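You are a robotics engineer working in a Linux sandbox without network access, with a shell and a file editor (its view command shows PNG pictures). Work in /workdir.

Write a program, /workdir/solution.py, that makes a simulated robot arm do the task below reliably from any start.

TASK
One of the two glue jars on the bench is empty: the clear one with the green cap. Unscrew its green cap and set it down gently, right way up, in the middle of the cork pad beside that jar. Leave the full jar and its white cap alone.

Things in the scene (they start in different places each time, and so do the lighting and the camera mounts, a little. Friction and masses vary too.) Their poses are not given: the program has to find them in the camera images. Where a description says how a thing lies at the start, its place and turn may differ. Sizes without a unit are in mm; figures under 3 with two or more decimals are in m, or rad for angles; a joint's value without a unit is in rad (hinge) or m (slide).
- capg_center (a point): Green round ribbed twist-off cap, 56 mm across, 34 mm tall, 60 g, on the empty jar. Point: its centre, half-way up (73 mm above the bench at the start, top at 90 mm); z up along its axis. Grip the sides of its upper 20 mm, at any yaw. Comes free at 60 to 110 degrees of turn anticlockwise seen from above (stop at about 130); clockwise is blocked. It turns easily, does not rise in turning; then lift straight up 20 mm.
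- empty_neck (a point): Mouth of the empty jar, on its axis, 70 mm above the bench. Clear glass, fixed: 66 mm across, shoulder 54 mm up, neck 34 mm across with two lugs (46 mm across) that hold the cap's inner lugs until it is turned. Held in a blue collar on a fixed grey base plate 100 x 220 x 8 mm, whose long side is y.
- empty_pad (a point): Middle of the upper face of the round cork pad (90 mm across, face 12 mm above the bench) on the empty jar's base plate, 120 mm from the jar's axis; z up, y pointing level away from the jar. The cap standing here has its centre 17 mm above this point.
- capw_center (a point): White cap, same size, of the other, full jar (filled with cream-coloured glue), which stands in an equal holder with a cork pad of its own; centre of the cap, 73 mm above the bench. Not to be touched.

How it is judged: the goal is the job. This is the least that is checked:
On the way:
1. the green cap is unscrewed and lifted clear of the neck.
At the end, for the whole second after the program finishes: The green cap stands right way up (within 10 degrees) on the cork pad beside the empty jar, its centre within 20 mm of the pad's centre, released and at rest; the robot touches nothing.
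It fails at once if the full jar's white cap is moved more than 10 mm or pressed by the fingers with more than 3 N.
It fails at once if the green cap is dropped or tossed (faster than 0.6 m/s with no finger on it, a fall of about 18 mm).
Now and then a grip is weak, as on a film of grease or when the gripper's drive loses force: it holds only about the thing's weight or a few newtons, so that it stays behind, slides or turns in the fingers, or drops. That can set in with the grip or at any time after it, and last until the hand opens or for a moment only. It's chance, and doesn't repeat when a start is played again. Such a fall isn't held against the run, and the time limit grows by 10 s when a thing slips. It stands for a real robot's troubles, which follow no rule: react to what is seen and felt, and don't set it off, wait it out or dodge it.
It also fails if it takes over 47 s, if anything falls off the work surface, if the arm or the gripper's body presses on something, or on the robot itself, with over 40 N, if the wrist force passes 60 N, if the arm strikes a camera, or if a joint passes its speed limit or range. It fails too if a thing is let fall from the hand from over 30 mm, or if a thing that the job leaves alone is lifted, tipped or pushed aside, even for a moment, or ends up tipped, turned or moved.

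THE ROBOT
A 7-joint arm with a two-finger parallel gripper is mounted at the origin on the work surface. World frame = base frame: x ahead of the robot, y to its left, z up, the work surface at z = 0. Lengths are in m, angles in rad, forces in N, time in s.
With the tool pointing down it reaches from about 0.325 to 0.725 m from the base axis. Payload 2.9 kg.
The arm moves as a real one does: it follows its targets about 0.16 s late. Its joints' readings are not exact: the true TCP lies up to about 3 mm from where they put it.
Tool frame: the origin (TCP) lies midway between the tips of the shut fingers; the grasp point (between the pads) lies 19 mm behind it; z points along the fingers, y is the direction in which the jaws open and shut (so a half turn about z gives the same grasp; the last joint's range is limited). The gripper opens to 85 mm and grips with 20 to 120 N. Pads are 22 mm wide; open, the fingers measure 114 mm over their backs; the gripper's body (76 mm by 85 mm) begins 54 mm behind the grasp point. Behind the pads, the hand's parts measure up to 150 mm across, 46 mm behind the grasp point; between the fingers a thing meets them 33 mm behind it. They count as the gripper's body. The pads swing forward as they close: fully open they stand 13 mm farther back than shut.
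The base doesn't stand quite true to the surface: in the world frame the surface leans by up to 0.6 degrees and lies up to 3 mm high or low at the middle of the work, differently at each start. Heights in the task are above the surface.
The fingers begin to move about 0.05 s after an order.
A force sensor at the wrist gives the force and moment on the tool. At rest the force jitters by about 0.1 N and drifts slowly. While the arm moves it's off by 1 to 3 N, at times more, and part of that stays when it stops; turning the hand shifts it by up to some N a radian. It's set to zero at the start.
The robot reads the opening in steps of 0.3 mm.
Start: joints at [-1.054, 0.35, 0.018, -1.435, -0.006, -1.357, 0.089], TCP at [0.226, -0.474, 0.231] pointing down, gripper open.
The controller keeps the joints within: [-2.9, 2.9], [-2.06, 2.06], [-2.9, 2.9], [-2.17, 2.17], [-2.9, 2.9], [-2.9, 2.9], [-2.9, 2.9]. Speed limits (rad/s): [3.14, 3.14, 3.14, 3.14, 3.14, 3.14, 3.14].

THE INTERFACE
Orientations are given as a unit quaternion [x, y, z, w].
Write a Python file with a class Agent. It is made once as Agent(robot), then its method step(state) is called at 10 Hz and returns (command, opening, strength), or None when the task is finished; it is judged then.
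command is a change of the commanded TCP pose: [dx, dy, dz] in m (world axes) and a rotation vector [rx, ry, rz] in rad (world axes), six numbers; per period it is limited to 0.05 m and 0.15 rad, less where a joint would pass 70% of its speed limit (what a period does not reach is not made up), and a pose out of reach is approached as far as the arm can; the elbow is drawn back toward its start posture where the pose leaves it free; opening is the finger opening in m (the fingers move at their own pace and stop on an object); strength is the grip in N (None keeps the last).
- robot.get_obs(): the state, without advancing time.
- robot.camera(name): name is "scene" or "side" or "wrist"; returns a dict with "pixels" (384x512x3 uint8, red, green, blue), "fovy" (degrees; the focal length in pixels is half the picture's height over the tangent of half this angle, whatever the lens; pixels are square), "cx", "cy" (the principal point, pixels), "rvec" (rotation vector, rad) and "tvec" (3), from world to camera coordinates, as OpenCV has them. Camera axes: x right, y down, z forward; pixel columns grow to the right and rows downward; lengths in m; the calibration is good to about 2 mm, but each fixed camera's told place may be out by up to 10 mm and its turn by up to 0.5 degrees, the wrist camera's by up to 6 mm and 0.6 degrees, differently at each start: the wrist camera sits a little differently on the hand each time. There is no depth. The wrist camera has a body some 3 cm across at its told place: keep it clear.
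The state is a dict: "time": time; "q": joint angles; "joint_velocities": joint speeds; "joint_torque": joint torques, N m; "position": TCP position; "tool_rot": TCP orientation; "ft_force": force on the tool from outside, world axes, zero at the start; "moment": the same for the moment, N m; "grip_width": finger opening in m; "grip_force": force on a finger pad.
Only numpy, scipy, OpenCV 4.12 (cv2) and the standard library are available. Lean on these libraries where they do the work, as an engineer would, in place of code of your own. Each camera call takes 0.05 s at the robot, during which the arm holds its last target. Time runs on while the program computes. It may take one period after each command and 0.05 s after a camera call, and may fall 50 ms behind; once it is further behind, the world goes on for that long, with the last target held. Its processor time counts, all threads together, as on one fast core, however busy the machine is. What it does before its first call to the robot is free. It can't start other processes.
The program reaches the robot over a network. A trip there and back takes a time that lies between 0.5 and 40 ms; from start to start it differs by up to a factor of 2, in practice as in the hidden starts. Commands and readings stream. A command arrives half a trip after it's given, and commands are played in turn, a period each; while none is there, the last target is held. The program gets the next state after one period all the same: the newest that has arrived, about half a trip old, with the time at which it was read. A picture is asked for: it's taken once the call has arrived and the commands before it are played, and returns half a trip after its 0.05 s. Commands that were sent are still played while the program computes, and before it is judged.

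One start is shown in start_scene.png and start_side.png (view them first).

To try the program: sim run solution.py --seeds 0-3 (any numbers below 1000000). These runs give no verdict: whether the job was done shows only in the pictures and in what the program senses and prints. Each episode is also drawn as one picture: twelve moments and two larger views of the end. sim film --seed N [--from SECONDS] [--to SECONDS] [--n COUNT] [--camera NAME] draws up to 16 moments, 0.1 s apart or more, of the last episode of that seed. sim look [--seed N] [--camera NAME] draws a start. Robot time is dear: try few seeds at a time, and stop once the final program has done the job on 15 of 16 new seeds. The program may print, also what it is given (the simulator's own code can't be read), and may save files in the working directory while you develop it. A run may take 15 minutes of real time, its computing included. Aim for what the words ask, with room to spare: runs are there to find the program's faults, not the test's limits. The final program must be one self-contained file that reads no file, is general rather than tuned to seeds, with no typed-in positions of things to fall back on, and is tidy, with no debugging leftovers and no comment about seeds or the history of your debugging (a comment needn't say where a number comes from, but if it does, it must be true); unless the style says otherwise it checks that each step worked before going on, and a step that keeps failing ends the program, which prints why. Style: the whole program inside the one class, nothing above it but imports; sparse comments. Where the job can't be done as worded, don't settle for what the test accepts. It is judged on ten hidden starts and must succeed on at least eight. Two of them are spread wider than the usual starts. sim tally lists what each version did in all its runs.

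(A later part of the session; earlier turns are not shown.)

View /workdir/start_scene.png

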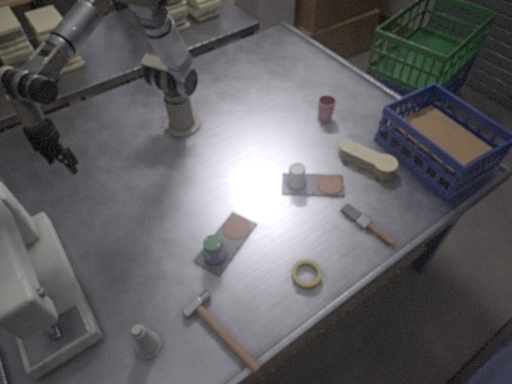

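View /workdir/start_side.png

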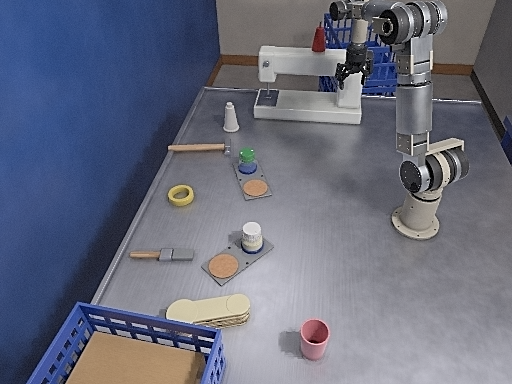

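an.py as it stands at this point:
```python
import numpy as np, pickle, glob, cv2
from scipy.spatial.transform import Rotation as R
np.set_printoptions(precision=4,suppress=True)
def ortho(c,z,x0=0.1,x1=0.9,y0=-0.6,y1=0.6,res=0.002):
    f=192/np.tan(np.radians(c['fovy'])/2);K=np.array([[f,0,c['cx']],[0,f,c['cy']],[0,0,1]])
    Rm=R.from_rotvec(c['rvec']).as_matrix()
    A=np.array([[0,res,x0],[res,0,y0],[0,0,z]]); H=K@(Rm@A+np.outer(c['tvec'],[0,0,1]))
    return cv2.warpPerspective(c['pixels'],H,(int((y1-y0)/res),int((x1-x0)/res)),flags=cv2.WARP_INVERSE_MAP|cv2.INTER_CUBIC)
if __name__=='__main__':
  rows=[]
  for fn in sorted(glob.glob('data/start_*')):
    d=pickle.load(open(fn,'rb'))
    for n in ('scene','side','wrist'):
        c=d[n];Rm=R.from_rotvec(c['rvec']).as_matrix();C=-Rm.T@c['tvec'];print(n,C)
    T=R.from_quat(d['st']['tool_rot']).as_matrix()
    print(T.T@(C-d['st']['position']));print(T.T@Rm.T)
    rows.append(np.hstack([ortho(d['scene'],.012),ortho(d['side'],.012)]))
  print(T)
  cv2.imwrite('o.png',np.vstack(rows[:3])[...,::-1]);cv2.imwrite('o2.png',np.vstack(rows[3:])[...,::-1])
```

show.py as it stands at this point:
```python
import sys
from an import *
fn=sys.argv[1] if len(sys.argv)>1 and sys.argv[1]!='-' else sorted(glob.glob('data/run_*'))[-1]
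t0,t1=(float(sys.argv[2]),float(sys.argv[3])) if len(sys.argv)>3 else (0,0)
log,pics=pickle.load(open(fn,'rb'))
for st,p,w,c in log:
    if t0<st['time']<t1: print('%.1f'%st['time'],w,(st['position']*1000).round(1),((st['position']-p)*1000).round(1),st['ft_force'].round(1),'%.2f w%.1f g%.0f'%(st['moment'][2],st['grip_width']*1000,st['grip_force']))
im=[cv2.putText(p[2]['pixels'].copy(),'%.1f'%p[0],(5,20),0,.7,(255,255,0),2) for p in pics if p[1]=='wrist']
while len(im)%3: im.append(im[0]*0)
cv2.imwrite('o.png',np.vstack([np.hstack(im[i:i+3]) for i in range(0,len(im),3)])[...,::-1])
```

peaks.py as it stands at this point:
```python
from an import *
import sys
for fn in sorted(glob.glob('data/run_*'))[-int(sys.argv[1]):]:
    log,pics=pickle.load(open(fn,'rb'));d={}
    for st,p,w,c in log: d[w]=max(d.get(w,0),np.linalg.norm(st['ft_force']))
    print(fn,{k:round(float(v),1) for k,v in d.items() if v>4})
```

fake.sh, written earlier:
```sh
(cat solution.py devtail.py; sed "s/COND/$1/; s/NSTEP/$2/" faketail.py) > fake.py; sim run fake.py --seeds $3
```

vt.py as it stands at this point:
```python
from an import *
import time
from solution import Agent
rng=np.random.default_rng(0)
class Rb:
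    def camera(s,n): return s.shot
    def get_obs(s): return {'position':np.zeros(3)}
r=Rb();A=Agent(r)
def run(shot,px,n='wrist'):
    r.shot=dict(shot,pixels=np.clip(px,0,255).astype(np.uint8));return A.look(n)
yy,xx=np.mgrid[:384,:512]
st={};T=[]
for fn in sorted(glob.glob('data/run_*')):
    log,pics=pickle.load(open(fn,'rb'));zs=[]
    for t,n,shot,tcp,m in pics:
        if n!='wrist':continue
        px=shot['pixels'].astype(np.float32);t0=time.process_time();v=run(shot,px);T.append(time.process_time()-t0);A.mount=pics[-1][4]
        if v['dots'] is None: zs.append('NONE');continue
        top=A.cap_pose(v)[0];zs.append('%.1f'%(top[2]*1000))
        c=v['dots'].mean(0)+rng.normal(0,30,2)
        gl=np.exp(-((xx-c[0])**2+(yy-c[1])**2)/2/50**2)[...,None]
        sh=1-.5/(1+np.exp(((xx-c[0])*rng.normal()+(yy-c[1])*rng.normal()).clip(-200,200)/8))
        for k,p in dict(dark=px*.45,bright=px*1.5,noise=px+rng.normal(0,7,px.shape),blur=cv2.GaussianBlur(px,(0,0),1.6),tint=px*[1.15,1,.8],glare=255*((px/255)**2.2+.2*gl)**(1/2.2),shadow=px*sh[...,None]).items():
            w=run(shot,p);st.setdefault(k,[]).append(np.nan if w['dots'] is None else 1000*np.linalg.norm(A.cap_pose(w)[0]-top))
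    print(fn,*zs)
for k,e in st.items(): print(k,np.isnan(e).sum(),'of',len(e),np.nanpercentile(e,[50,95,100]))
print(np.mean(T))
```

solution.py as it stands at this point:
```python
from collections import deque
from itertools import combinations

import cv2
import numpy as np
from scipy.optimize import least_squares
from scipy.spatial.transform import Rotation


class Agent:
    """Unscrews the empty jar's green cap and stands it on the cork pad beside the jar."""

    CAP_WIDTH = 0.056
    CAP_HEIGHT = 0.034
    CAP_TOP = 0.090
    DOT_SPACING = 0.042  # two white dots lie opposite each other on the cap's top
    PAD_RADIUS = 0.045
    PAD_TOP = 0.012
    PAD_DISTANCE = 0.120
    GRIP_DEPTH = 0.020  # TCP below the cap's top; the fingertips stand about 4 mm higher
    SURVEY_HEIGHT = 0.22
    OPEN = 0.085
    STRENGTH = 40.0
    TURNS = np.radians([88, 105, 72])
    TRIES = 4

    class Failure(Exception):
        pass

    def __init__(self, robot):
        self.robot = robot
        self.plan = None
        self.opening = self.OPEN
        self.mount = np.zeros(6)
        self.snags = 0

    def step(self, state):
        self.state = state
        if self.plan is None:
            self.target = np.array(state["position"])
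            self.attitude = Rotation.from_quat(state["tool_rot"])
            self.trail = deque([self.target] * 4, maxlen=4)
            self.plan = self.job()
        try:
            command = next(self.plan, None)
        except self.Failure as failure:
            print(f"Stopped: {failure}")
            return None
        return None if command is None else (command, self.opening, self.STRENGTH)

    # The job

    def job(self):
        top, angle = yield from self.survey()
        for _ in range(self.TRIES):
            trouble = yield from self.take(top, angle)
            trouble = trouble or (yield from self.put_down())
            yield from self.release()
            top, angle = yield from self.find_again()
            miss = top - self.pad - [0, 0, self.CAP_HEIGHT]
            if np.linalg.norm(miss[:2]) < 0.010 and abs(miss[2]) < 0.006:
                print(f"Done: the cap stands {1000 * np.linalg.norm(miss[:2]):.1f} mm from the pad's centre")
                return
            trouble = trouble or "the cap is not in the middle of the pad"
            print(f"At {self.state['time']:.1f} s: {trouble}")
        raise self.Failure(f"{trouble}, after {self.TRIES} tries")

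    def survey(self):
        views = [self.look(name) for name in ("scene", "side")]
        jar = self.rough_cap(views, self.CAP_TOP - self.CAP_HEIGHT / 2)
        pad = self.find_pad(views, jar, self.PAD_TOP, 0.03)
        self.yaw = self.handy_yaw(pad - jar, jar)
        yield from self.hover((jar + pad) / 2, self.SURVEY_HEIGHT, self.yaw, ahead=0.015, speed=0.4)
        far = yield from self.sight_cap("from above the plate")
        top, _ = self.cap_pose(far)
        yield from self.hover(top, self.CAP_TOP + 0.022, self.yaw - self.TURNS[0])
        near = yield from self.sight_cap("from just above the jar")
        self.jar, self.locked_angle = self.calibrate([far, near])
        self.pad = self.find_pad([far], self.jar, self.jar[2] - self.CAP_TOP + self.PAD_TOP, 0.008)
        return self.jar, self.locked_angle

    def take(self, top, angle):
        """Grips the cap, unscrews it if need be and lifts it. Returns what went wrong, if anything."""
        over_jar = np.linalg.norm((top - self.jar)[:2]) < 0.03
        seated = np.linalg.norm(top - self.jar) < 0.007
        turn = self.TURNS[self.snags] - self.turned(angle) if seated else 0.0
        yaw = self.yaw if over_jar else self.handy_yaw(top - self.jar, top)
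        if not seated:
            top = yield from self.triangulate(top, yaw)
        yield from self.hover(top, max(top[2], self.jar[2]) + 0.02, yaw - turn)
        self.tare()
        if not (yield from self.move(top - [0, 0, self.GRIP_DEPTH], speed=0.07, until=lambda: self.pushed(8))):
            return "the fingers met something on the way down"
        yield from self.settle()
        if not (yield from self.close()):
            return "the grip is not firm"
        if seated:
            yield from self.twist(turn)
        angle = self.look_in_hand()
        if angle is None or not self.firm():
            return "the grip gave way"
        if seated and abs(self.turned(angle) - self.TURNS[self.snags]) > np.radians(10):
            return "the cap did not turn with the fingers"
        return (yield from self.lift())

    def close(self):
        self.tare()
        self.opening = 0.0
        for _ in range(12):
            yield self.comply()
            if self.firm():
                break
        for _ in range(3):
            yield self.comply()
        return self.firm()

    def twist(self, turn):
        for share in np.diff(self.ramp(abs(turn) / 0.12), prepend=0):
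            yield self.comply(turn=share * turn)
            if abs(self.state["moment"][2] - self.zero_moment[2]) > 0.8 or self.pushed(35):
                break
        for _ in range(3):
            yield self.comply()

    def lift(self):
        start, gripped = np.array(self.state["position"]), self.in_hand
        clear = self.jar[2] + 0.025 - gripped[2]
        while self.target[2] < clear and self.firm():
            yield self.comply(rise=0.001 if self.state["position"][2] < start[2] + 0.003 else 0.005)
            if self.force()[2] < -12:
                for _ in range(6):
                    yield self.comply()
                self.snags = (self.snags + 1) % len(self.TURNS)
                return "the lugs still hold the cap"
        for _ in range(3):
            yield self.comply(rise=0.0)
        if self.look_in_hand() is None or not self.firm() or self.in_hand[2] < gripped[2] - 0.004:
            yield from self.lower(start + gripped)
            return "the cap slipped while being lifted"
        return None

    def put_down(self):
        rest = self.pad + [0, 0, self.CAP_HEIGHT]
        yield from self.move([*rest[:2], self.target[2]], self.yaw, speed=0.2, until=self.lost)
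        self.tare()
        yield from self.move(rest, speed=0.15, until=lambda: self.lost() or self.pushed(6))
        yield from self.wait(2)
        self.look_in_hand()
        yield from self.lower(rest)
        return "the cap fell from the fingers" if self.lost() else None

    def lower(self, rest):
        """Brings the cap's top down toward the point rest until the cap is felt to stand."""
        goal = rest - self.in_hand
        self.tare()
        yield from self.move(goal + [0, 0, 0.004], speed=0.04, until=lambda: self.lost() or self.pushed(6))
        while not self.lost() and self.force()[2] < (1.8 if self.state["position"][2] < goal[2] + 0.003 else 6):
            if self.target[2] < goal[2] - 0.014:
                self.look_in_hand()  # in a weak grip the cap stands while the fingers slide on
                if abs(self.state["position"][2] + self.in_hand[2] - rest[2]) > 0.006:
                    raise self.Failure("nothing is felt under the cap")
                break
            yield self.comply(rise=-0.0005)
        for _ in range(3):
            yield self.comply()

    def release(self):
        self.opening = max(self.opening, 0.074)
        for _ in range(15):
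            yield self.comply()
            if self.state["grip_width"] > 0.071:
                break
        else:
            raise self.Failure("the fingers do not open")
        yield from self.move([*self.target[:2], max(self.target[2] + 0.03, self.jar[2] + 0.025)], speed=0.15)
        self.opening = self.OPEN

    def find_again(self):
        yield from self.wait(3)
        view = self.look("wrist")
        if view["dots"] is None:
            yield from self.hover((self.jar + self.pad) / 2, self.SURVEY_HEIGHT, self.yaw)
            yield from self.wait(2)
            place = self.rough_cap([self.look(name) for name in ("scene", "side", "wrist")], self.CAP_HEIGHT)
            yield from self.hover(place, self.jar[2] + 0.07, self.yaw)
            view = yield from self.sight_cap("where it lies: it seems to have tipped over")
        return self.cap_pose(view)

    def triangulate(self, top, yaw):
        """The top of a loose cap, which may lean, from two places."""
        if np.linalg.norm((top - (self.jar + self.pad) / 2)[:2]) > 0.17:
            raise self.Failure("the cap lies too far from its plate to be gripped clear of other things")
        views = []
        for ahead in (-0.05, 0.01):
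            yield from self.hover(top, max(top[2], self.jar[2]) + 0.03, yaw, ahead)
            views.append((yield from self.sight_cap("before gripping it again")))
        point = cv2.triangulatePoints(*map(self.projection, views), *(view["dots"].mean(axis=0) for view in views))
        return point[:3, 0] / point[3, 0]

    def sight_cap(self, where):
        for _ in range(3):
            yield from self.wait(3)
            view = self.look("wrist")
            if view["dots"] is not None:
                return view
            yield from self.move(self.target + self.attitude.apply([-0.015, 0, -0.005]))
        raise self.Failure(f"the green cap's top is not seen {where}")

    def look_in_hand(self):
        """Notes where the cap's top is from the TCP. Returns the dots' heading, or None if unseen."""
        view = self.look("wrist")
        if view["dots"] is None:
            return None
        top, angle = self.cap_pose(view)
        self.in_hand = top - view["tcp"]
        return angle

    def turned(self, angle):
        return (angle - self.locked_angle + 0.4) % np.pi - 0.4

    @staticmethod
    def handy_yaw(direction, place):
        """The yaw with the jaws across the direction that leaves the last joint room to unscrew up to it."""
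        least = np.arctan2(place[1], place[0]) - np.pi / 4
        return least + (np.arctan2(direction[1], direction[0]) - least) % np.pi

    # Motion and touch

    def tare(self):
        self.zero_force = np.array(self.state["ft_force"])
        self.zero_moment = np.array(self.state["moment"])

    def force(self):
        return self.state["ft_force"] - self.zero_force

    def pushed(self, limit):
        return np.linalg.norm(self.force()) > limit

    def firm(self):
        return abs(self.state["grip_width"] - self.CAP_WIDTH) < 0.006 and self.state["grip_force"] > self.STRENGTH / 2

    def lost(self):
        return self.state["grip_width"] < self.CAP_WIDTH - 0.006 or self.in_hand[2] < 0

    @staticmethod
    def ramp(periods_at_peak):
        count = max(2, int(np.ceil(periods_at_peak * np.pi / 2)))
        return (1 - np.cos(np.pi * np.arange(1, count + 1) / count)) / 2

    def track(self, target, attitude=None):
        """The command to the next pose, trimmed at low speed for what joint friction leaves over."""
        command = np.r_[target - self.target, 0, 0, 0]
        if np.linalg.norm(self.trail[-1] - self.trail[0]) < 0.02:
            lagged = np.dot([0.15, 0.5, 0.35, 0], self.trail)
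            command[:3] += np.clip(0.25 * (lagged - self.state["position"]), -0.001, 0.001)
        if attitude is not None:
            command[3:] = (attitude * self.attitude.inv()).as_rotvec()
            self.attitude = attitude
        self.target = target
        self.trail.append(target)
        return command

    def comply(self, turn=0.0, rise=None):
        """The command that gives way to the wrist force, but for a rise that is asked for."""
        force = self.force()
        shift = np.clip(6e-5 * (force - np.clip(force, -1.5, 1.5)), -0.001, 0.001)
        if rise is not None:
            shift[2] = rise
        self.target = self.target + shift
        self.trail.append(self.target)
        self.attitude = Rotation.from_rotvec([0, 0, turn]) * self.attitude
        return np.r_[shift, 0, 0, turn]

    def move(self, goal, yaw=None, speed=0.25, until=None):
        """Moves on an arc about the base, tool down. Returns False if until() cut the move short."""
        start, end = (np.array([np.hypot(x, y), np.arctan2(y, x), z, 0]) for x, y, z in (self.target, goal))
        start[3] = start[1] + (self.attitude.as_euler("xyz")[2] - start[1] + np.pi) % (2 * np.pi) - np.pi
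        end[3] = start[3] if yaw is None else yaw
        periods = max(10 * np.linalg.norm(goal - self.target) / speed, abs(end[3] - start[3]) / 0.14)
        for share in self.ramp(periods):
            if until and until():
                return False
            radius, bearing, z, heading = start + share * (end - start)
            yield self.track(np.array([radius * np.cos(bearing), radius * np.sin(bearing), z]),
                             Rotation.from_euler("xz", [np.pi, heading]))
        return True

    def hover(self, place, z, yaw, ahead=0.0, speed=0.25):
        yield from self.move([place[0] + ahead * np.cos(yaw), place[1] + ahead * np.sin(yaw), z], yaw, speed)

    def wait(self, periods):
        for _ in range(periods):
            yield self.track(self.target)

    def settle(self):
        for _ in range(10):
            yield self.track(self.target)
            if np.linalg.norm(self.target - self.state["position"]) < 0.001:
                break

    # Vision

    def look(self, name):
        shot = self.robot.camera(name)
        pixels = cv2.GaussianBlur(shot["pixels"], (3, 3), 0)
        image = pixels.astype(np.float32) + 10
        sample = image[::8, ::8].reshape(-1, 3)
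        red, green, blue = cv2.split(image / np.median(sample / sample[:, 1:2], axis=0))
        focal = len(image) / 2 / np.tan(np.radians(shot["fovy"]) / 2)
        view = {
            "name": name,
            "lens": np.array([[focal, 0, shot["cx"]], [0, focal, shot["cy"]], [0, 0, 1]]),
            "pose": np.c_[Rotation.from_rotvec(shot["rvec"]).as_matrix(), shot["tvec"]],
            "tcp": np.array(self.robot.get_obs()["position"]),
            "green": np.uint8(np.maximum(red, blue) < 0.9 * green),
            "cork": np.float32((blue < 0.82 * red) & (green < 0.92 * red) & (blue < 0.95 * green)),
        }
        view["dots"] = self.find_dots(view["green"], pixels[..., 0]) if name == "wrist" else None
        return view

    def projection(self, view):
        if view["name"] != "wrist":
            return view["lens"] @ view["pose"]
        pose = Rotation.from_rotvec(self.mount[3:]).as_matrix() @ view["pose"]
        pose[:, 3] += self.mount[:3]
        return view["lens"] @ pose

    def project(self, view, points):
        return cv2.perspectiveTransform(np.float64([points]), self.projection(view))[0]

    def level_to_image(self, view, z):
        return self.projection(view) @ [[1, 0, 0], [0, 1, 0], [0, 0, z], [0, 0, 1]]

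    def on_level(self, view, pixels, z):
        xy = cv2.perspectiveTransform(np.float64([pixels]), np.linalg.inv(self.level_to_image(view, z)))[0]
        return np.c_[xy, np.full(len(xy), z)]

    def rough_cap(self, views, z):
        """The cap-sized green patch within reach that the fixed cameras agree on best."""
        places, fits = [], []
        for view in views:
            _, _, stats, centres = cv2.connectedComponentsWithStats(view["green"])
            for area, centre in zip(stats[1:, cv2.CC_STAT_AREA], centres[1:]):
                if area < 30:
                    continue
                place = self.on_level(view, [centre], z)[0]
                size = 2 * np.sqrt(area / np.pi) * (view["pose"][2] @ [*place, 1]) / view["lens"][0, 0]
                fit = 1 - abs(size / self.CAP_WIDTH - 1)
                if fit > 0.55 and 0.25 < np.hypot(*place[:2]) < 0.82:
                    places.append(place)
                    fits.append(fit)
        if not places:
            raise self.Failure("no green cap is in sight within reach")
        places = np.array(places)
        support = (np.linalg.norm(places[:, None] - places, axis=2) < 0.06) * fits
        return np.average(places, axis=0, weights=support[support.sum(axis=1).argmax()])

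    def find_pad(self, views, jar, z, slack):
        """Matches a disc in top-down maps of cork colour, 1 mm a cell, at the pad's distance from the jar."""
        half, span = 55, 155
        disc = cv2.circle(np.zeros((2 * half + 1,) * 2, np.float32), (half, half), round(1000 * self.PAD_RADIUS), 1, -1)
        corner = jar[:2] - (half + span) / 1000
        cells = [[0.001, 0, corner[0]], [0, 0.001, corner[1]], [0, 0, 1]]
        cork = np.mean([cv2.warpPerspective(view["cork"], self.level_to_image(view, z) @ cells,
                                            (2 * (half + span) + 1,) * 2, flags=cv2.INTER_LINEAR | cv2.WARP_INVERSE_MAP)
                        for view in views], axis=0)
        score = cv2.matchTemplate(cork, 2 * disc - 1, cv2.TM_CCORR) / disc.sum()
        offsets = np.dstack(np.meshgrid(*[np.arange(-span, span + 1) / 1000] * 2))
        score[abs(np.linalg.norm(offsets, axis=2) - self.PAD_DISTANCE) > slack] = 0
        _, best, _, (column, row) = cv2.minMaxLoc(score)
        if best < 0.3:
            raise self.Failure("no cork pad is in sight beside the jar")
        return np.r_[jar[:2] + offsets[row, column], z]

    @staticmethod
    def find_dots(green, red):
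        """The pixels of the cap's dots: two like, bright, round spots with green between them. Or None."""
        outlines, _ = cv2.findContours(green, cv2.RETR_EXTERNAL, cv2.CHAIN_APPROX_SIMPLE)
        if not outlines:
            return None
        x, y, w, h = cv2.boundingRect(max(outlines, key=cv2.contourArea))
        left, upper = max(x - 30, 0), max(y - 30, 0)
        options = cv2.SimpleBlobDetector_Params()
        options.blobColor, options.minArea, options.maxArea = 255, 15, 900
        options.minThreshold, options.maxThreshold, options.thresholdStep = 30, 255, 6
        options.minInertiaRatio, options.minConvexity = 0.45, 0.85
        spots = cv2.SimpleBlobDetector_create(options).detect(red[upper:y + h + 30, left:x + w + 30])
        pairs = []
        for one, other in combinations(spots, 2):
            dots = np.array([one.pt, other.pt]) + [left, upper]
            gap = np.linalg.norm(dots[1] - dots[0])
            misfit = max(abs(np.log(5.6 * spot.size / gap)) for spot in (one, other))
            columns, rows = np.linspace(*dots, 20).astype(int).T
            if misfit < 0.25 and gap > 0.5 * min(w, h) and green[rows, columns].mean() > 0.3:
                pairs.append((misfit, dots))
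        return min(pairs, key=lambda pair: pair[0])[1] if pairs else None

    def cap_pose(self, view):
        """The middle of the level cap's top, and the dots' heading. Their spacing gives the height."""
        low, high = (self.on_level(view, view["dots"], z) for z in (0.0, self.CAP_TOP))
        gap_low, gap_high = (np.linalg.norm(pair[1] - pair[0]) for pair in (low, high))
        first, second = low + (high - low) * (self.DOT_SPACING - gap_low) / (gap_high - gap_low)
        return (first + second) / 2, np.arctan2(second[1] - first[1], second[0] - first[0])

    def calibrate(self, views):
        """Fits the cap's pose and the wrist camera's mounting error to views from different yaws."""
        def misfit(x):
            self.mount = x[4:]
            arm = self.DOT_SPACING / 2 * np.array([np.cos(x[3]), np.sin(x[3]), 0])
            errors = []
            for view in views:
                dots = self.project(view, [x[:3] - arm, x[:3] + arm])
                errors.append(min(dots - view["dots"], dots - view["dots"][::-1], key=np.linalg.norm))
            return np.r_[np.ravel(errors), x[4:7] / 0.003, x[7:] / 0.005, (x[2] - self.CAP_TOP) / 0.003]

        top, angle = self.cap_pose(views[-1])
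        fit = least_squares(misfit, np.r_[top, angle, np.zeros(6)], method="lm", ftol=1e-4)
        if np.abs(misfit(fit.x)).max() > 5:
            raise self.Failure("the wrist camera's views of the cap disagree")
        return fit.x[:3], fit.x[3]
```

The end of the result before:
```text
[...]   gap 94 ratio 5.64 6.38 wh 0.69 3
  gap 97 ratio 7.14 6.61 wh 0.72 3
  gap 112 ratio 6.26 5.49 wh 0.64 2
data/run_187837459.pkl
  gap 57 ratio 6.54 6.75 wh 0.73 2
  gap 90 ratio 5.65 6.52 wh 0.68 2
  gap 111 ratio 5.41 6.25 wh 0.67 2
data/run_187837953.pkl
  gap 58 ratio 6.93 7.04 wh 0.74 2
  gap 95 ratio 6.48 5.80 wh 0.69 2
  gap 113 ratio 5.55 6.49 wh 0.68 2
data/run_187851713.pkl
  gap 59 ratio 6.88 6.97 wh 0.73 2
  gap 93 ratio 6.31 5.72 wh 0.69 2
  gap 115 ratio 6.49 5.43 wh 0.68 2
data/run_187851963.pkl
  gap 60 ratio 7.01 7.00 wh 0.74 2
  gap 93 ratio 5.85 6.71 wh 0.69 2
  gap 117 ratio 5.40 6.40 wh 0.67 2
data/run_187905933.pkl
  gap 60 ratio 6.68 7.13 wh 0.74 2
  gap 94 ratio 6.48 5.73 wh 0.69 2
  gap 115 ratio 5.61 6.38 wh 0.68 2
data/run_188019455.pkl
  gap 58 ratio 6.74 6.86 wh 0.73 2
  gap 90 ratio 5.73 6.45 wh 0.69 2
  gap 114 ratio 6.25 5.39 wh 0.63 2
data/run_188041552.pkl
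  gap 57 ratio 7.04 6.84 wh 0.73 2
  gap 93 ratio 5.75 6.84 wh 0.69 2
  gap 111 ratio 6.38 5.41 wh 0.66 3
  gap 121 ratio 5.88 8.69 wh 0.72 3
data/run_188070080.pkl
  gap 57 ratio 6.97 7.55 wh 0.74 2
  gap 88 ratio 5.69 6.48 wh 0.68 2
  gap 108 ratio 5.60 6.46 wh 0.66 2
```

```bash
cd /workdir; python3 - <<'E'
s=open('solution.py').read()
a=s.index("        spots = cv2.SimpleBlob"); b=s.index("    def cap_pose")
s=s[:a]+'''        spots = []
        for blob in cv2.SimpleBlobDetector_create(options).detect(red[upper:y + h + 30, left:x + w + 30]):
            centre = np.add(blob.pt, [left, upper])
            column, row = map(round, centre)
            ring = cv2.circle(np.zeros_like(green), (column, row), round(0.8 * blob.size), 1) > 0
            contrast = red[row, column] / (1 + np.median(red[ring]))
            if contrast > 1.15 and green[ring].mean() > 0.2:
                spots.append((contrast, centre, blob.size))
        for (_, one, size), (_, other, other_size) in combinations(sorted(spots, key=lambda spot: -spot[0]), 2):
            gap = np.linalg.norm(other - one)
            if 4.5 * max(size, other_size) < gap < 9 * min(size, other_size) and gap > 0.5 * min(w, h):
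                return np.array([one, other])
        return None

'''+s[b:]
s=s.replace("two like, bright, round spots with green between them. Or None.","two bright round spots on green, rightly spaced. Or None.")
open('solution.py','w').write(s)
E
python3 vt.py
```

```text
data/run_187797403.pkl 89.2 89.4 89.5 114.9 65.5 46.8
data/run_187836395.pkl 89.3 88.1 88.8 113.5 66.0 45.9
data/run_187836609.pkl 86.3 86.2 86.1 115.5 63.1 42.6
data/run_187837459.pkl 86.0 86.7 89.2 115.0 64.0 43.2
data/run_187837953.pkl 87.8 88.7 89.3 115.1 65.0 43.2
data/run_187851713.pkl 89.9 90.1 92.6 118.5 68.3 45.8
data/run_187851963.pkl 93.8 95.1 96.1 121.6 72.2 49.5
data/run_187905933.pkl 90.1 90.7 92.9 117.9 NONE NONE NONE NONE NONE NONE
data/run_188019455.pkl 89.1 90.5 93.6 89.1 89.2 89.3 89.4 89.4 89.2 89.3
data/run_188041552.pkl 87.2 88.8 90.0 88.1 87.5 119.1 66.6 43.1
data/run_188070080.pkl 85.8 85.4 87.3 85.7 85.8 85.5 86.0 85.5 85.9 85.5 112.9 86.1
dark 0 of 76 [0.0619 0.2079 0.5405]
bright 0 of 76 [0.035  0.1405 0.2681]
noise 0 of 76 [0.0692 0.2811 0.3568]
blur 0 of 76 [0.1861 0.697  0.7816]
tint 0 of 76 [0.0336 0.1315 0.3622]
glare 5 of 76 [0.4951 0.9332 1.3588]
shadow 0 of 76 [0.183  0.9828 1.6682]
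0.0063367459024390544
```

```bash
cd /workdir; sed -i 's/np.uint8(np.maximum(red, blue) < 0.9 \* green)/np.uint8(np.maximum(red, blue) < 0.95 * green - 4)/' solution.py; python3 vt.py | tail -12
cat > ct.py <<'E'
from an import *
from solution import Agent
rng=np.random.default_rng(0)
class Rb:
    def camera(s,n): return dict(s.d[n],pixels=np.clip(s.f(s.d[n]['pixels'].astype(np.float32)),0,255).astype(np.uint8))
    def get_obs(s): return {'position':np.zeros(3)}
r=Rb();A=Agent(r)
for fn in sorted(glob.glob('data/run_*'))+['data/start_1799187598838.pkl']:
    d=pickle.load(open(fn,'rb'));r.d=d if isinstance(d,dict) else {p[1]:p[2] for p in d[1][:2]};o=[]
    for f,cams in [(f,('scene','side')) for f in (lambda p:p,lambda p:p*.45,lambda p:p*1.5,lambda p:p+rng.normal(0,7,p.shape),lambda p:p*[1.15,1,.8],lambda p:p*.7+50)]+[(lambda p:p,('scene',)),(lambda p:p,('side',))]:
        r.f=f
        try:
            v=[A.look(n) for n in cams];j=A.rough_cap(v,.073);o.append(np.r_[j[:2],A.find_pad(v,j,.012,.03)[:2]])
        except A.Failure as e: o.append(np.full(4,np.nan));print(e)
    o=np.array(o);print(o[0],(abs(o[1:]-o[0]).max(1)*1000).round())
E
python3 ct.py
```

```text
data/run_187905933.pkl 90.1 90.7 92.9 117.9 NONE NONE NONE NONE NONE NONE
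data/run_188019455.pkl 89.1 90.5 93.6 89.1 89.2 89.3 89.4 89.4 89.2 89.3
data/run_188041552.pkl 87.2 88.8 90.0 88.1 87.5 119.1 66.6 43.1
data/run_188070080.pkl 85.8 85.4 87.3 85.7 85.8 85.5 86.0 85.5 85.9 85.5 112.9 86.1
dark 0 of 76 [0.0619 0.2079 0.5405]
bright 0 of 76 [0.035  0.1405 0.2681]
noise 0 of 76 [0.0692 0.2811 0.3568]
blur 0 of 76 [0.1861 0.697  0.7816]
tint 0 of 76 [0.0336 0.1315 0.3622]
glare 1 of 76 [0.5063 1.1482 1.3588]
shadow 0 of 76 [0.183  0.9828 1.6682]
0.0064158745975609315
[ 0.6081 -0.3261  0.5601 -0.2171] [2. 1. 2. 0. 5. 4. 9.]
[ 0.5896 -0.349   0.5806 -0.226 ] [1. 0. 1. 0. 2. 7. 9.]
[ 0.4741 -0.3103  0.5021 -0.1983] [ 1.  1.  2.  1. 10.  6. 16.]
[ 0.4228 -0.3564  0.4238 -0.2334] [1. 1. 1. 1. 1. 9. 9.]
[0.5713 0.2412 0.6233 0.3502] [ 1.  0.  1.  0.  3. 10.  9.]
[ 0.4019 -0.2065  0.4389 -0.0875] [2. 0. 1. 0. 1. 9. 9.]
[0.478  0.1829 0.497  0.3029] [1. 0. 1. 0. 0. 5. 6.]
[0.4321 0.0887 0.4171 0.2067] [22.  1. 20. 21. 15.  9. 23.]
[ 0.6492 -0.2413  0.6172 -0.1373] [ 1.  0.  1.  0. 13. 12. 26.]
no green cap is in sight within reach
[0.601  0.0921 0.641  0.2091] [ 0.  1.  1.  1.  1. nan  1.]
[0.4599 0.1689 0.5219 0.2799] [ 1.  1.  3.  0.  3. 14. 10.]
no cork pad is in sight beside the jar
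[0.4556 0.156  0.5206 0.26  ] [10.  0.  1.  0. 10. nan 10.]
```

```bash
cd /workdir; bash fake.sh "w.startswith('put_down') and off>0.055" 3 9; python3 show.py -; cp o.png o2.png
bash fake.sh "w=='take\/lift' and z>0.008" 3 11; python3 peaks.py 2
```

View /workdir/o2.png

```text
seed 9: ran (33.82 s)
  peaks (forces smoothed over 0.04 s; joint_speed as a share of its limit): {'wrist_N': 14.8, 'joint_speed': 0.37}
  printed:
    t 3.8 top [ 655.9 -257.1   88.3] inhand [  28.9  -79.  -131.8] turn -164.5
    t 6.0 top [ 654.8 -261.8   89.8] inhand [ -1.5  -6.1 -22.6] turn -164.5
    t 10.4 top [ 651.1 -258.8   93.5] inhand [-0.7 -0.2 21.6] turn 89.5
    t 11.5 top [ 652.3 -259.9  114.7] inhand [-0.9 -1.2 20.5] turn 89.5
    FAKE at 12.2833 0.06795504960696558 0.02722120815055327
    t 13.0 no dots
    t 14.7 top [ 631.1 -166.5   44.8] inhand [ 10.7 -23.4 -69.8] turn 90.0
    At 14.7 s: the cap fell from the fingers
    t 15.5 top [ 631.7 -165.7   46.1] inhand [-13.2  42.5 -75.9] turn 90.1
    t 16.3 top [ 631.2 -166.2   45.2] inhand [  3.5  -5.9 -73.2] turn 90.1
    t 20.8 top [ 631.4 -166.5   44.9] inhand [ -0.5  -1.2 -70.8] turn 90.0
    At 20.8 s: the grip is not firm
    t 21.5 top [ 631.9 -165.8   46.2] inhand [-12.9  43.8 -74.4] turn 90.1
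    t 22.3 top [ 631.4 -166.5   45. ] inhand [  2.6  -8.  -73.5] turn 90.0
    t 25.2 top [ 631.  -168.3   45. ] inhand [-0.8 -1.3 18.2] turn 89.9
    t 27.8 top [ 630.4 -167.9  118.6] inhand [-0.7 -1.4 18. ] turn 89.9
    t 28.9 top [ 619.2 -146.5   65.5] inhand [-0.8 -1.9 18.6] turn 93.9
    t 32.4 top [ 621.1 -140.7   45.5] inhand [ -0.3   0.5 -69.9] turn 94.1
    Done: the cap stands 2.2 mm from the pad's centre
    jar [ 652.5 -258.8   89.7] pad [ 620.5 -142.8   11.7] dist 120.3 dots-plate 90.1 mount [ 3.1 -0.9  0.   1.2  2.  -0.3]
    data/run_188351660.pkl q7 max 2.09
seed 9 drawn, picture: /workdir/pics/film_19_9.png
1 run
seed 11: ran (24.2 s)
  peaks (forces smoothed over 0.04 s; joint_speed as a share of its limit): {'wrist_N': 11.6, 'joint_speed': 0.38}
  printed:
    t 3.4 top [458.5 171.2  83.6] inhand [ -40.1  -63.9 -138. ] turn 156.0
    t 5.6 top [453.9 176.9  83.7] inhand [ -2.5   6.5 -26.6] turn 156.2
    t 10.2 top [456.4 173.6  87.4] inhand [-0.7 -0.3 17.5] turn 87.7
    FAKE at 10.7083 0.001373268415828569 0.009273083292793204
    t 11.1 top [460.1 173.2  86.1] inhand [ 1.8 -2.7 -3.9] turn 89.8
    t 12.8 top [460.1 173.3  85.8] inhand [  1.4  -3.1 -34.3] turn 89.8
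    At 12.8 s: the cap slipped while being lifted
    t 15.3 top [458.9 173.5  86.1] inhand [-0.6  0.2 19.4] turn 87.9
    t 16.8 top [459.5 173.6 113.4] inhand [-0.5  0.1 19.2] turn 87.8
    t 18.7 top [516.2 279.2  64.7] inhand [-0.4  0.3 19.9] turn 87.7
    t 22.8 top [514.9 282.4  41.5] inhand [ -1.    0.7 -72.5] turn 88.0
    Done: the cap stands 0.8 mm from the pad's centre
    jar [458.7 176.6  88. ] pad [514.7 281.6  10. ] dist 119.0 dots-plate 94.2 mount [ 1.8  2.5  2.8 -0.6  2.1 -0.5]
    data/run_188375495.pkl q7 max 0.93
seed 11 drawn, picture: /workdir/pics/film_20_11.png
1 run
data/run_188351660.pkl {'take/close': 7.8, 'take/twist': 14.9, 'take/lift': 6.0, 'put_down/lower': 6.3, 'release': 6.2, 'take/triangulate/sight_cap/wait': 4.3}
data/run_188375495.pkl {'take/close': 10.4, 'take/twist': 11.8, 'release': 5.8, 'put_down/lower': 5.9}
```

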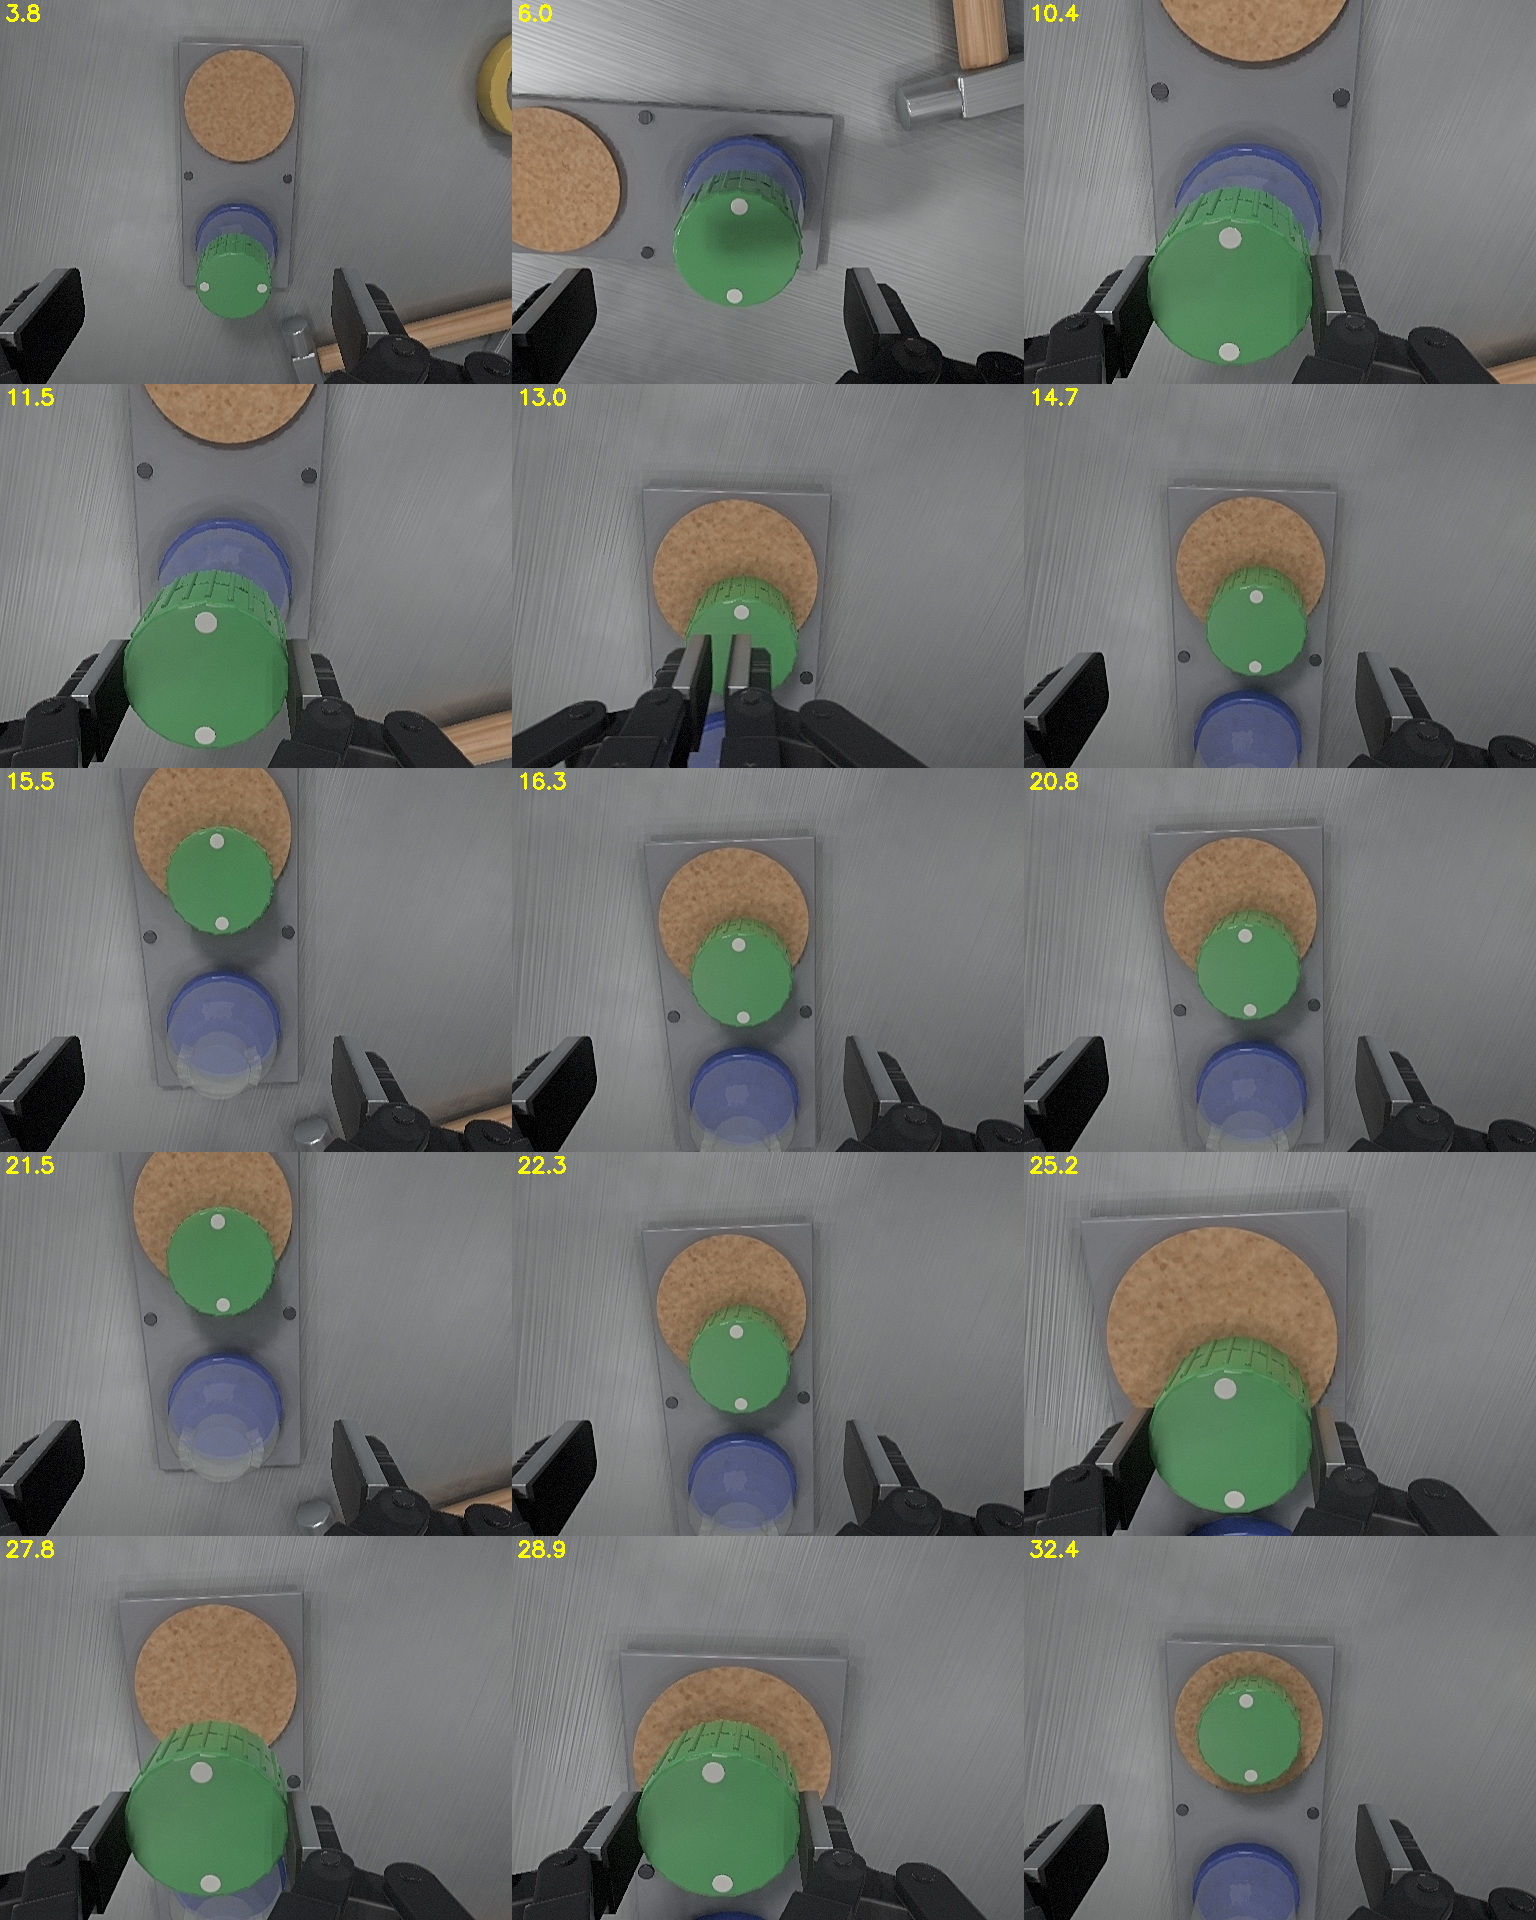

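```bash
cd /workdir; python3 show.py data/run_188351660.pkl 18 20;  python3 show.py data/run_188351660.pkl 7.4 11.6 | awk 'NR%2'
python3 - <<'E'
s=open('solution.py').read()
a='''        clear = self.jar[2] + 0.025 - gripped[2]
'''
assert a in s
s=s.replace(a,'''        passes_jar = np.linalg.norm((np.linspace(start, self.pad) - self.jar)[:, :2], axis=1).min() < 0.07
        clear = (self.jar[2] if passes_jar else self.pad[2] + self.CAP_HEIGHT) + 0.025 - gripped[2]
''')
open('solution.py','w').write(s)
E
sed -n 1,230p solution.py
```

```text
18.1 take/move [ 630.9 -163.9   43.8] [-0.4  1.3 12.4] [-0.1 -0.4 -0.1] 0.01 w84.9 g0
18.1 take/move [ 630.9 -164.1   38.8] [-0.3  1.  10.2] [-1.1 -0.2 -0.2] 0.00 w84.9 g0
18.2 take/move [ 631.1 -164.4   34.6] [-0.2  0.8  7.7] [-0.5 -0.2  0. ] -0.02 w84.9 g0
18.4 take/move [ 631.1 -164.6   31.3] [-0.2  0.6  5. ] [-0.6 -0.2 -0.1] -0.01 w84.9 g0
18.4 take/settle [ 631.3 -164.7   29. ] [-0.   0.4  2.6] [-0.7 -0.5 -0.2] -0.02 w84.9 g0
18.6 take/settle [ 631.3 -164.9   27.5] [0.  0.2 1.2] [-0.4  0.  -0.3] -0.00 w84.9 g0
18.6 take/close [ 631.4 -165.    26.9] [0.1 0.1 0.6] [-0.5 -0.  -0.3] -0.03 w84.9 g0
18.8 take/close [ 631.4 -165.3   26.7] [ 0.1 -0.1  0.3] [-0.3  0.1 -0.2] -0.00 w81.7 g0
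18.9 take/close [ 631.4 -165.4   26.5] [ 0.1 -0.2  0.2] [-0.4  0.1 -0.2] -0.00 w68.3 g0
18.9 take/close [ 631.4 -165.6   26.8] [ 0.1 -0.4  0.5] [-1.4  0.   0.4] 0.01 w54.4 g44
19.1 take/close [ 631.9 -165.8   26.8] [ 0.6 -0.6  0.1] [-0.1  0.2  7.8] -0.02 w54.4 g43
19.1 take/close [ 631.9 -165.7   26.8] [ 0.6 -0.5 -0.2] [-0.1 -0.   4.8] -0.01 w54.4 g43
19.2 release [ 631.8 -165.6   26.3] [ 0.5 -0.5 -0.6] [-0.2 -0.9 -0.5] -0.01 w55.8 g5
19.4 release [ 631.7 -165.7   26.3] [ 0.4 -0.6 -0.6] [-0.4 -0.2 -0.2] -0.02 w59.1 g0
19.4 release/move [ 631.6 -166.    26.4] [ 0.4 -0.8 -2.7] [-0.4 -0.2 -0.1] -0.00 w73.1 g0
19.6 release/move [ 631.3 -166.    26.4] [ 0.  -0.8 -9. ] [-0.6 -0.3 -0.3] -0.01 w74.0 g0
19.6 release/move [ 630.2 -165.7   26.4] [ -1.1  -0.6 -18.7] [-0.4 -0.4 -0.2] -0.02 w74.0 g0
19.8 release/move [ 627.7 -164.6   26.6] [ -3.6   0.5 -30.7] [-0.5  0.  -0.6] -0.01 w74.0 g0
19.9 release/move [ 626.8 -164.7   34.1] [ -4.5   0.4 -36.7] [-0.8  0.6 -0.8] -0.01 w74.0 g0
19.9 release/move [ 629.2 -165.8   47.6] [ -2.1  -0.7 -36.8] [-0.9 -0.2 -0.3] -0.01 w74.0 g0
7.5 take/close [ 652.1 -258.7   69.6] [-0.4  0.2 -0.1] [-0.3  0.1 -0.1] -0.00 w84.9 g0
7.7 take/close [ 652.2 -258.8   68.5] [-0.4  0.1 -1.2] [-0.3 -0.1 -0.1] -0.00 w68.3 g0
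7.8 take/close [ 652.4 -259.    68.8] [-0.1 -0.2 -1.2] [ 0.  -0.1  6.2] 0.00 w54.4 g44
8.1 take/twist [ 652.4 -259.    68.8] [-0.1 -0.2 -1.7] [-0.1  0.2  5.6] 0.01 w54.4 g43
8.2 take/twist [ 652.3 -259.1   68.8] [-0.2 -0.2 -2.2] [-0.2  0.2  6.4] -0.02 w54.4 g44
8.4 take/twist [ 652.7 -259.4   68.7] [ 0.2 -0.6 -3.3] [-1.   0.6 11.8] -0.01 w54.4 g44
8.7 take/twist [ 653.4 -259.8   68.7] [ 0.9 -1.  -4.9] [-0.2  0.6 13.1] -0.03 w54.4 g44
8.8 take/twist [ 653.6 -259.6   68.7] [ 1.1 -0.7 -6. ] [ 0.4  0.  10. ] -0.02 w54.4 g44
9.1 take/twist [ 653.7 -259.1   68.7] [ 1.2 -0.3 -6.7] [ 0.1 -0.1  6.8] -0.02 w54.4 g44
9.2 take/twist [ 653.6 -258.8   68.7] [ 1.1  0.  -7.3] [-0.2 -0.1  5.6] -0.03 w54.4 g43
9.4 take/twist [ 653.2 -258.6   68.7] [ 0.7  0.2 -7.6] [-0.5 -0.1  3.8] -0.02 w54.4 g43
9.7 take/twist [ 653.  -258.8   68.7] [ 0.5  0.1 -7.9] [-0.4  0.3  3.3] -0.01 w54.4 g43
9.8 take/twist [ 652.2 -260.2   68.7] [-0.3 -1.4 -8. ] [ 0.6 -0.1  3. ] -0.03 w54.4 g43
10.1 take/twist [ 652.  -261.2   68.8] [-0.5 -2.4 -8.1] [0.4 0.1 1.9] -0.03 w54.4 g43
10.2 take/twist [ 651.8 -260.5   69. ] [-0.8 -1.7 -7.8] [ 2.6  0.1 -1.5] -0.02 w54.4 g43
10.4 take/lift [ 651.7 -258.6   71.4] [-1.3  0.3 -6.4] [ 5.2 -2.1 -2.1] -0.03 w54.4 g43
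10.7 take/lift [ 651.8 -258.6   73. ] [-1.6  0.3 -6.8] [ 4.2 -1.7 -2.1] -0.01 w54.4 g43
10.9 take/lift [ 651.8 -258.7   75.8] [ -1.8   0.2 -10.1] [ 3.  -1.4 -1.7] -0.01 w54.4 g43
11.1 take/lift [ 651.  -259.2   80.3] [ -2.6  -0.3 -15.5] [-0.7 -0.4 -0.8] -0.01 w54.4 g43
11.3 take/lift [ 651.4 -261.7   90.3] [-2.3 -2.8 -5.5] [-0.6 -0.6 -0.6] -0.02 w54.4 g43
11.5 put_down/move [ 652.9 -259.    93.8] [-0.2 -3.1 -2. ] [-0.4 -0.4 -1. ] -0.00 w54.4 g43
from collections import deque
from itertools import combinations

import cv2
import numpy as np
from scipy.optimize import least_squares
from scipy.spatial.transform import Rotation


class Agent:
    """Unscrews the empty jar's green cap and stands it on the cork pad beside the jar."""

    CAP_WIDTH = 0.056
    CAP_HEIGHT = 0.034
    CAP_TOP = 0.090
    DOT_SPACING = 0.042  # two white dots lie opposite each other on the cap's top
    PAD_RADIUS = 0.045
    PAD_TOP = 0.012
    PAD_DISTANCE = 0.120
    GRIP_DEPTH = 0.020  # TCP below the cap's top; the fingertips stand about 4 mm higher
    SURVEY_HEIGHT = 0.22
    OPEN = 0.085
    STRENGTH = 40.0
    TURNS = np.radians([88, 105, 72])
    TRIES = 4

    class Failure(Exception):
        pass

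    def __init__(self, robot):
        self.robot = robot
        self.plan = None
        self.opening = self.OPEN
        self.mount = np.zeros(6)
        self.snags = 0

    def step(self, state):
        self.state = state
        if self.plan is None:
            self.target = np.array(state["position"])
            self.attitude = Rotation.from_quat(state["tool_rot"])
            self.trail = deque([self.target] * 4, maxlen=4)
            self.plan = self.job()
        try:
            command = next(self.plan, None)
        except self.Failure as failure:
            print(f"Stopped: {failure}")
            return None
        return None if command is None else (command, self.opening, self.STRENGTH)

    # The job

    def job(self):
        top, angle = yield from self.survey()
        for _ in range(self.TRIES):
            trouble = yield from self.take(top, angle)
            trouble = trouble or (yield from self.put_down())
            yield from self.release()
            top, angle = yield from self.find_again()
            miss = top - self.pad - [0, 0, self.CAP_HEIGHT]
            if np.linalg.norm(miss[:2]) < 0.010 and abs(miss[2]) < 0.006:
                print(f"Done: the cap stands {1000 * np.linalg.norm(miss[:2]):.1f} mm from the pad's centre")
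                return
            trouble = trouble or "the cap is not in the middle of the pad"
            print(f"At {self.state['time']:.1f} s: {trouble}")
        raise self.Failure(f"{trouble}, after {self.TRIES} tries")

    def survey(self):
        views = [self.look(name) for name in ("scene", "side")]
        jar = self.rough_cap(views, self.CAP_TOP - self.CAP_HEIGHT / 2)
        pad = self.find_pad(views, jar, self.PAD_TOP, 0.03)
        self.yaw = self.handy_yaw(pad - jar, jar)
        yield from self.hover((jar + pad) / 2, self.SURVEY_HEIGHT, self.yaw, ahead=0.015, speed=0.4)
        far = yield from self.sight_cap("from above the plate")
        top, _ = self.cap_pose(far)
        yield from self.hover(top, self.CAP_TOP + 0.022, self.yaw - self.TURNS[0])
        near = yield from self.sight_cap("from just above the jar")
        self.jar, self.locked_angle = self.calibrate([far, near])
        self.pad = self.find_pad([far], self.jar, self.jar[2] - self.CAP_TOP + self.PAD_TOP, 0.008)
        return self.jar, self.locked_angle

    def take(self, top, angle):
        """Grips the cap, unscrews it if need be and lifts it. Returns what went wrong, if anything."""
        over_jar = np.linalg.norm((top - self.jar)[:2]) < 0.03
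        seated = np.linalg.norm(top - self.jar) < 0.007
        turn = self.TURNS[self.snags] - self.turned(angle) if seated else 0.0
        yaw = self.yaw if over_jar else self.handy_yaw(top - self.jar, top)
        if not seated:
            top = yield from self.triangulate(top, yaw)
        yield from self.hover(top, max(top[2], self.jar[2]) + 0.02, yaw - turn)
        self.tare()
        if not (yield from self.move(top - [0, 0, self.GRIP_DEPTH], speed=0.07, until=lambda: self.pushed(8))):
            return "the fingers met something on the way down"
        yield from self.settle()
        if not (yield from self.close()):
            return "the grip is not firm"
        if seated:
            yield from self.twist(turn)
        angle = self.look_in_hand()
        if angle is None or not self.firm():
            return "the grip gave way"
        if seated and abs(self.turned(angle) - self.TURNS[self.snags]) > np.radians(10):
            return "the cap did not turn with the fingers"
        return (yield from self.lift())

    def close(self):
        self.tare()
        self.opening = 0.0
        for _ in range(12):
            yield self.comply()
            if self.firm():
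                break
        for _ in range(3):
            yield self.comply()
        return self.firm()

    def twist(self, turn):
        for share in np.diff(self.ramp(abs(turn) / 0.12), prepend=0):
            yield self.comply(turn=share * turn)
            if abs(self.state["moment"][2] - self.zero_moment[2]) > 0.8 or self.pushed(35):
                break
        for _ in range(3):
            yield self.comply()

    def lift(self):
        start, gripped = np.array(self.state["position"]), self.in_hand
        passes_jar = np.linalg.norm((np.linspace(start, self.pad) - self.jar)[:, :2], axis=1).min() < 0.07
        clear = (self.jar[2] if passes_jar else self.pad[2] + self.CAP_HEIGHT) + 0.025 - gripped[2]
        while self.target[2] < clear and self.firm():
            yield self.comply(rise=0.001 if self.state["position"][2] < start[2] + 0.003 else 0.005)
            if self.force()[2] < -12:
                for _ in range(6):
                    yield self.comply()
                self.snags = (self.snags + 1) % len(self.TURNS)
                return "the lugs still hold the cap"
        for _ in range(3):
            yield self.comply(rise=0.0)
        if self.look_in_hand() is None or not self.firm() or self.in_hand[2] < gripped[2] - 0.004:
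            yield from self.lower(start + gripped)
            return "the cap slipped while being lifted"
        return None

    def put_down(self):
        rest = self.pad + [0, 0, self.CAP_HEIGHT]
        yield from self.move([*rest[:2], self.target[2]], self.yaw, speed=0.2, until=self.lost)
        self.tare()
        yield from self.move(rest, speed=0.15, until=lambda: self.lost() or self.pushed(6))
        yield from self.wait(2)
        self.look_in_hand()
        yield from self.lower(rest)
        return "the cap fell from the fingers" if self.lost() else None

    def lower(self, rest):
        """Brings the cap's top down toward the point rest until the cap is felt to stand."""
        goal = rest - self.in_hand
        self.tare()
        yield from self.move(goal + [0, 0, 0.004], speed=0.04, until=lambda: self.lost() or self.pushed(6))
        while not self.lost() and self.force()[2] < (1.8 if self.state["position"][2] < goal[2] + 0.003 else 6):
            if self.target[2] < goal[2] - 0.014:
                self.look_in_hand()  # in a weak grip the cap stands while the fingers slide on
                if abs(self.state["position"][2] + self.in_hand[2] - rest[2]) > 0.006:
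                    raise self.Failure("nothing is felt under the cap")
                break
            yield self.comply(rise=-0.0005)
        for _ in range(3):
            yield self.comply()

    def release(self):
        self.opening = max(self.opening, 0.074)
        for _ in range(15):
            yield self.comply()
            if self.state["grip_width"] > 0.071:
                break
        else:
            raise self.Failure("the fingers do not open")
        yield from self.move([*self.target[:2], max(self.target[2] + 0.03, self.jar[2] + 0.025)], speed=0.15)
        self.opening = self.OPEN

    def find_again(self):
        yield from self.wait(3)
        view = self.look("wrist")
        if view["dots"] is None:
            yield from self.hover((self.jar + self.pad) / 2, self.SURVEY_HEIGHT, self.yaw)
            yield from self.wait(2)
            place = self.rough_cap([self.look(name) for name in ("scene", "side", "wrist")], self.CAP_HEIGHT)
            yield from self.hover(place, self.jar[2] + 0.07, self.yaw)
            view = yield from self.sight_cap("where it lies: it seems to have tipped over")
        return self.cap_pose(view)

    def triangulate(self, top, yaw):
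        """The top of a loose cap, which may lean, from two places."""
        if np.linalg.norm((top - (self.jar + self.pad) / 2)[:2]) > 0.17:
            raise self.Failure("the cap lies too far from its plate to be gripped clear of other things")
        views = []
        for ahead in (-0.05, 0.01):
            yield from self.hover(top, max(top[2], self.jar[2]) + 0.03, yaw, ahead)
            views.append((yield from self.sight_cap("before gripping it again")))
        point = cv2.triangulatePoints(*map(self.projection, views), *(view["dots"].mean(axis=0) for view in views))
        return point[:3, 0] / point[3, 0]

    def sight_cap(self, where):
        for _ in range(3):
            yield from self.wait(3)
            view = self.look("wrist")
            if view["dots"] is not None:
                return view
            yield from self.move(self.target + self.attitude.apply([-0.015, 0, -0.005]))
        raise self.Failure(f"the green cap's top is not seen {where}")

    def look_in_hand(self):
        """Notes where the cap's top is from the TCP. Returns the dots' heading, or None if unseen."""
        view = self.look("wrist")
        if view["dots"] is None:
            return None
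        top, angle = self.cap_pose(view)
        self.in_hand = top - view["tcp"]
        return angle

    def turned(self, angle):
        return (angle - self.locked_angle + 0.4) % np.pi - 0.4

    @staticmethod
    def handy_yaw(direction, place):
        """The yaw with the jaws across the direction that leaves the last joint room to unscrew up to it."""
        least = np.arctan2(place[1], place[0]) - np.pi / 4
        return least + (np.arctan2(direction[1], direction[0]) - least) % np.pi

    # Motion and touch

    def tare(self):
```

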